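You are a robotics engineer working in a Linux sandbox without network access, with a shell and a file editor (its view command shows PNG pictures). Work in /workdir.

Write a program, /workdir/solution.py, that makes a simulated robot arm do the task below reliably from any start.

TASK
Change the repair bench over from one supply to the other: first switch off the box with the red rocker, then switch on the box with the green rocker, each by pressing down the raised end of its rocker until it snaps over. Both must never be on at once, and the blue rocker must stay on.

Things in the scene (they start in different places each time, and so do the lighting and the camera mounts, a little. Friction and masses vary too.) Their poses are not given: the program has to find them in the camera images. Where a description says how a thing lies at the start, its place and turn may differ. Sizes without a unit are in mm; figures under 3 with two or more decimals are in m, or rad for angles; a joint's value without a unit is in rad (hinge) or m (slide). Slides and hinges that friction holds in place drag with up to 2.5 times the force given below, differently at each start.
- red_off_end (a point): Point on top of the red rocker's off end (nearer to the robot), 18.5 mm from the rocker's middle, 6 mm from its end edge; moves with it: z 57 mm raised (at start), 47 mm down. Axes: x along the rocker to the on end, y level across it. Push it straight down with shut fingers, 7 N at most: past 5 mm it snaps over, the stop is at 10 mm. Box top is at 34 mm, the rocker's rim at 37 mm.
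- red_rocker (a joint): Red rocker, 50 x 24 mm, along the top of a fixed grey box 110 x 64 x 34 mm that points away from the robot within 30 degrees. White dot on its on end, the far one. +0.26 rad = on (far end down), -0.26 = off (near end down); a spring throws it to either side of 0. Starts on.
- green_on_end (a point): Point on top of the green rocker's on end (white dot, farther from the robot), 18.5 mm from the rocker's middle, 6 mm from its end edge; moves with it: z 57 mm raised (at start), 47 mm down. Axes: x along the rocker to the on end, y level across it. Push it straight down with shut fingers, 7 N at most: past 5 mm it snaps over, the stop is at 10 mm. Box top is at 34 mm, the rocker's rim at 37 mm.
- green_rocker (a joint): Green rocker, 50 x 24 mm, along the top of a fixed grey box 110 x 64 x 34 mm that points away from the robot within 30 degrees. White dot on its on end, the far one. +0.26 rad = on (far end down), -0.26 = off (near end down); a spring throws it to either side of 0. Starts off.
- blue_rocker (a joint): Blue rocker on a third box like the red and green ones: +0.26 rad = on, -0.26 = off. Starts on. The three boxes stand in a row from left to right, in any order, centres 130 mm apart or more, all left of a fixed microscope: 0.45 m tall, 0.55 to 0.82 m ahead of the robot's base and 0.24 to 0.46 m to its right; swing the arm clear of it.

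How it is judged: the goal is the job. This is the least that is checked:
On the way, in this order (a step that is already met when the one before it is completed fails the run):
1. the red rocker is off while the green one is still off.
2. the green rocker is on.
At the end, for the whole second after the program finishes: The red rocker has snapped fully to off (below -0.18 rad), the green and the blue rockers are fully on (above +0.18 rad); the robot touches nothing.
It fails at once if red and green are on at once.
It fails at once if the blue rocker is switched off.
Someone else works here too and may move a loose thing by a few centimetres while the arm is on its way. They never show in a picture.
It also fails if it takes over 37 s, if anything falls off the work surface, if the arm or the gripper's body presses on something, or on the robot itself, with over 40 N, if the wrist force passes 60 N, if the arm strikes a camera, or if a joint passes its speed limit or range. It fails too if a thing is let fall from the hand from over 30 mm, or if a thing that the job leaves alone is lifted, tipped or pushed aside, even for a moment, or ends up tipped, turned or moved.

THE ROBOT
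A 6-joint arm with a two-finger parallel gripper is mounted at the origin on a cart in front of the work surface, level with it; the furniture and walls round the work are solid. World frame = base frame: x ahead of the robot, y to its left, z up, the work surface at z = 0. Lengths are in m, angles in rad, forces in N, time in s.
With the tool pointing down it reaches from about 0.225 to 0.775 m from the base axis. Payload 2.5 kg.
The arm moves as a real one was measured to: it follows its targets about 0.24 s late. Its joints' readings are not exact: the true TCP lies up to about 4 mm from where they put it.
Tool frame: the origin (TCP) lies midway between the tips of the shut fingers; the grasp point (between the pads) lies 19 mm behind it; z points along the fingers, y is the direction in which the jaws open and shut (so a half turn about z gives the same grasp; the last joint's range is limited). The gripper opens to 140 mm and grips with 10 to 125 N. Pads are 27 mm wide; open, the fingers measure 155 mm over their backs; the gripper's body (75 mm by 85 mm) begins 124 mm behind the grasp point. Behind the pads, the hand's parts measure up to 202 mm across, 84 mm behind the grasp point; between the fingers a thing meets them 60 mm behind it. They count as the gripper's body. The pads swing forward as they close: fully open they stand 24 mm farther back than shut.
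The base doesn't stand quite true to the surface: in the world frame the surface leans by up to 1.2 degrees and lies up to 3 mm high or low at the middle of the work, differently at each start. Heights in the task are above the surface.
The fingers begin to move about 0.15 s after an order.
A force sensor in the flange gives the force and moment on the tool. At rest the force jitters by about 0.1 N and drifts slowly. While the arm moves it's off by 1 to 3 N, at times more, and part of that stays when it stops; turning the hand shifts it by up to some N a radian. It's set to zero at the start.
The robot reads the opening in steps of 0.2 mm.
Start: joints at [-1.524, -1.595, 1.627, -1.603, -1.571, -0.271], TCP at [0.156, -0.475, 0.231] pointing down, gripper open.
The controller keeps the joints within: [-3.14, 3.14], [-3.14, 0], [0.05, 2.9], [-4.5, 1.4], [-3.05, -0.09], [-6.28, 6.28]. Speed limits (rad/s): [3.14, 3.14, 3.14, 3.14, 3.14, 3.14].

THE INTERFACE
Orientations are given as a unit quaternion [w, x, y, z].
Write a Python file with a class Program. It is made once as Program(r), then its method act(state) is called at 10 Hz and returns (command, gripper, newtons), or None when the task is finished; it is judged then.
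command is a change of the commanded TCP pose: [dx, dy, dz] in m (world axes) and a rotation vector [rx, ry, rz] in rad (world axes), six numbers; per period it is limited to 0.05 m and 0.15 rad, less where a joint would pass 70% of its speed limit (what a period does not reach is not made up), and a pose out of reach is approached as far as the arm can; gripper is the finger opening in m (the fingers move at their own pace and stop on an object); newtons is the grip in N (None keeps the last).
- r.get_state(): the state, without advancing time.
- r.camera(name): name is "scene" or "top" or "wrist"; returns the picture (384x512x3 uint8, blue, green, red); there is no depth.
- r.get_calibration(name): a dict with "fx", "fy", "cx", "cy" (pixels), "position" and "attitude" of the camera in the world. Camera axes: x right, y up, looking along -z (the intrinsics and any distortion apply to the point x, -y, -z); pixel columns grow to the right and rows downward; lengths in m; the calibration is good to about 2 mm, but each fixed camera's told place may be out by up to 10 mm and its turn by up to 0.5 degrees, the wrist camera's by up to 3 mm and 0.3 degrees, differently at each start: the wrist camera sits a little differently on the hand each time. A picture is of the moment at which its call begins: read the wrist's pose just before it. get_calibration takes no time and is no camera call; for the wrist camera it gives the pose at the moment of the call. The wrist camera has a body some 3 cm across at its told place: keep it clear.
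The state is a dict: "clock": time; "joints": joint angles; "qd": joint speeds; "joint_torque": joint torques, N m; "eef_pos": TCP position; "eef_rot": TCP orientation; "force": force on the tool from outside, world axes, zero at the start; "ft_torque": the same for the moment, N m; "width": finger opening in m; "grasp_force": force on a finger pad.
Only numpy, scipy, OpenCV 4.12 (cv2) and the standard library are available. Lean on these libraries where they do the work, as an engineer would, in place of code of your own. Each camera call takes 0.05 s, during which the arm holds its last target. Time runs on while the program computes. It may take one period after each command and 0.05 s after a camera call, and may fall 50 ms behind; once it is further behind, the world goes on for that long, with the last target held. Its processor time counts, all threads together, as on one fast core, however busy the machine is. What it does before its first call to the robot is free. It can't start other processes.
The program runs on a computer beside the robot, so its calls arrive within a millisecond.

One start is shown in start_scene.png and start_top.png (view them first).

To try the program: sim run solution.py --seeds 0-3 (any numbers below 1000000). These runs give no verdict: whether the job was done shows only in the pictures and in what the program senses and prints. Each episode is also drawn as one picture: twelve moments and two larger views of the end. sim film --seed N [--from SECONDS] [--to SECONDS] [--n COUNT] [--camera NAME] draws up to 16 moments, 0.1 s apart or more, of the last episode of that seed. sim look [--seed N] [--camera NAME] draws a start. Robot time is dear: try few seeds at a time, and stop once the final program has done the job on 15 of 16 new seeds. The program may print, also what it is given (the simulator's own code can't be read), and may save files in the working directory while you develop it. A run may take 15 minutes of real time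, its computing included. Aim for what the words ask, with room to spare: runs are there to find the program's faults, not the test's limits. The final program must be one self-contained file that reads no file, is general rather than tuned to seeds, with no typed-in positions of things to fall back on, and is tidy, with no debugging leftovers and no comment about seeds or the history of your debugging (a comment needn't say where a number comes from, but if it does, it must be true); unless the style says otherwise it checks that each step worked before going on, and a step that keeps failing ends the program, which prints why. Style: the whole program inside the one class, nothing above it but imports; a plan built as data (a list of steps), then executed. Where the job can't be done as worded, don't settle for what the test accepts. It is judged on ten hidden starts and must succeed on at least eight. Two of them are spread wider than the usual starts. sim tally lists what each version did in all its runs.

View /workdir/start_scene.png

View /workdir/start_top.png

```bash
cd /workdir; ls -la; sim --help; sim run --help; sim look --help; sim film --help; nproc; python3 -V
```

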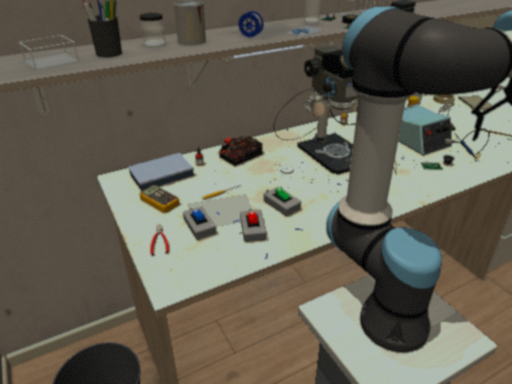

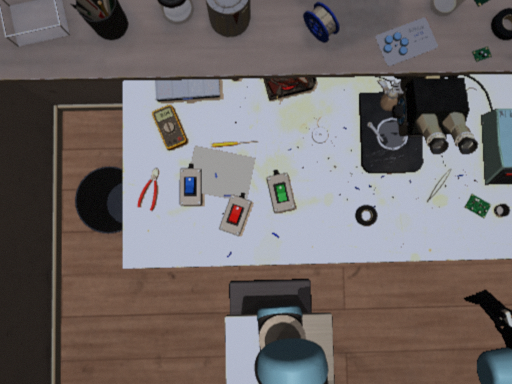

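```text
total 576
drwxr-xr-x  3 agent agent   4096 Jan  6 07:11 .
drwxr-xr-x 23 root  root    4096 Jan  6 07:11 ..
drwxr-xr-x  2 agent agent   4096 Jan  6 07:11 pics
-rw-r--r--  1 agent agent 288521 Jan  1  1970 start_scene.png
-rw-r--r--  1 agent agent 284539 Jan  1  1970 start_top.png
usage: sim [-h] {run,look,film,tally} ...

positional arguments:
  {run,look,film,tally}

options:
  -h, --help            show this help message and exit
usage: sim run [-h] [--seeds SEEDS] [--film] program

positional arguments:
  program

options:
  -h, --help     show this help message and exit
  --seeds SEEDS
  --film
usage: sim look [-h] [--seed SEED] [--camera CAMERA]

options:
  -h, --help       show this help message and exit
  --seed SEED
  --camera CAMERA
usage: sim film [-h] [--seed SEED] [--from START] [--to STOP] [--n N]
                [--camera CAMERA]

options:
  -h, --help       show this help message and exit
  --seed SEED
  --from START
  --to STOP
  --n N
  --camera CAMERA
4
Python 3.13.15
```

```bash
cd /workdir; for s in 1 2 3 4 5 6; do sim look --seed $s --camera top; done; sim look --seed 1 --camera wrist; ls pics
```

```text
picture: /workdir/pics/look_1.png
picture: /workdir/pics/look_2.png
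picture: /workdir/pics/look_3.png
picture: /workdir/pics/look_4.png
picture: /workdir/pics/look_5.png
picture: /workdir/pics/look_6.png
picture: /workdir/pics/look_7.png
look_1.png
look_2.png
look_3.png
look_4.png
look_5.png
look_6.png
look_7.png
```

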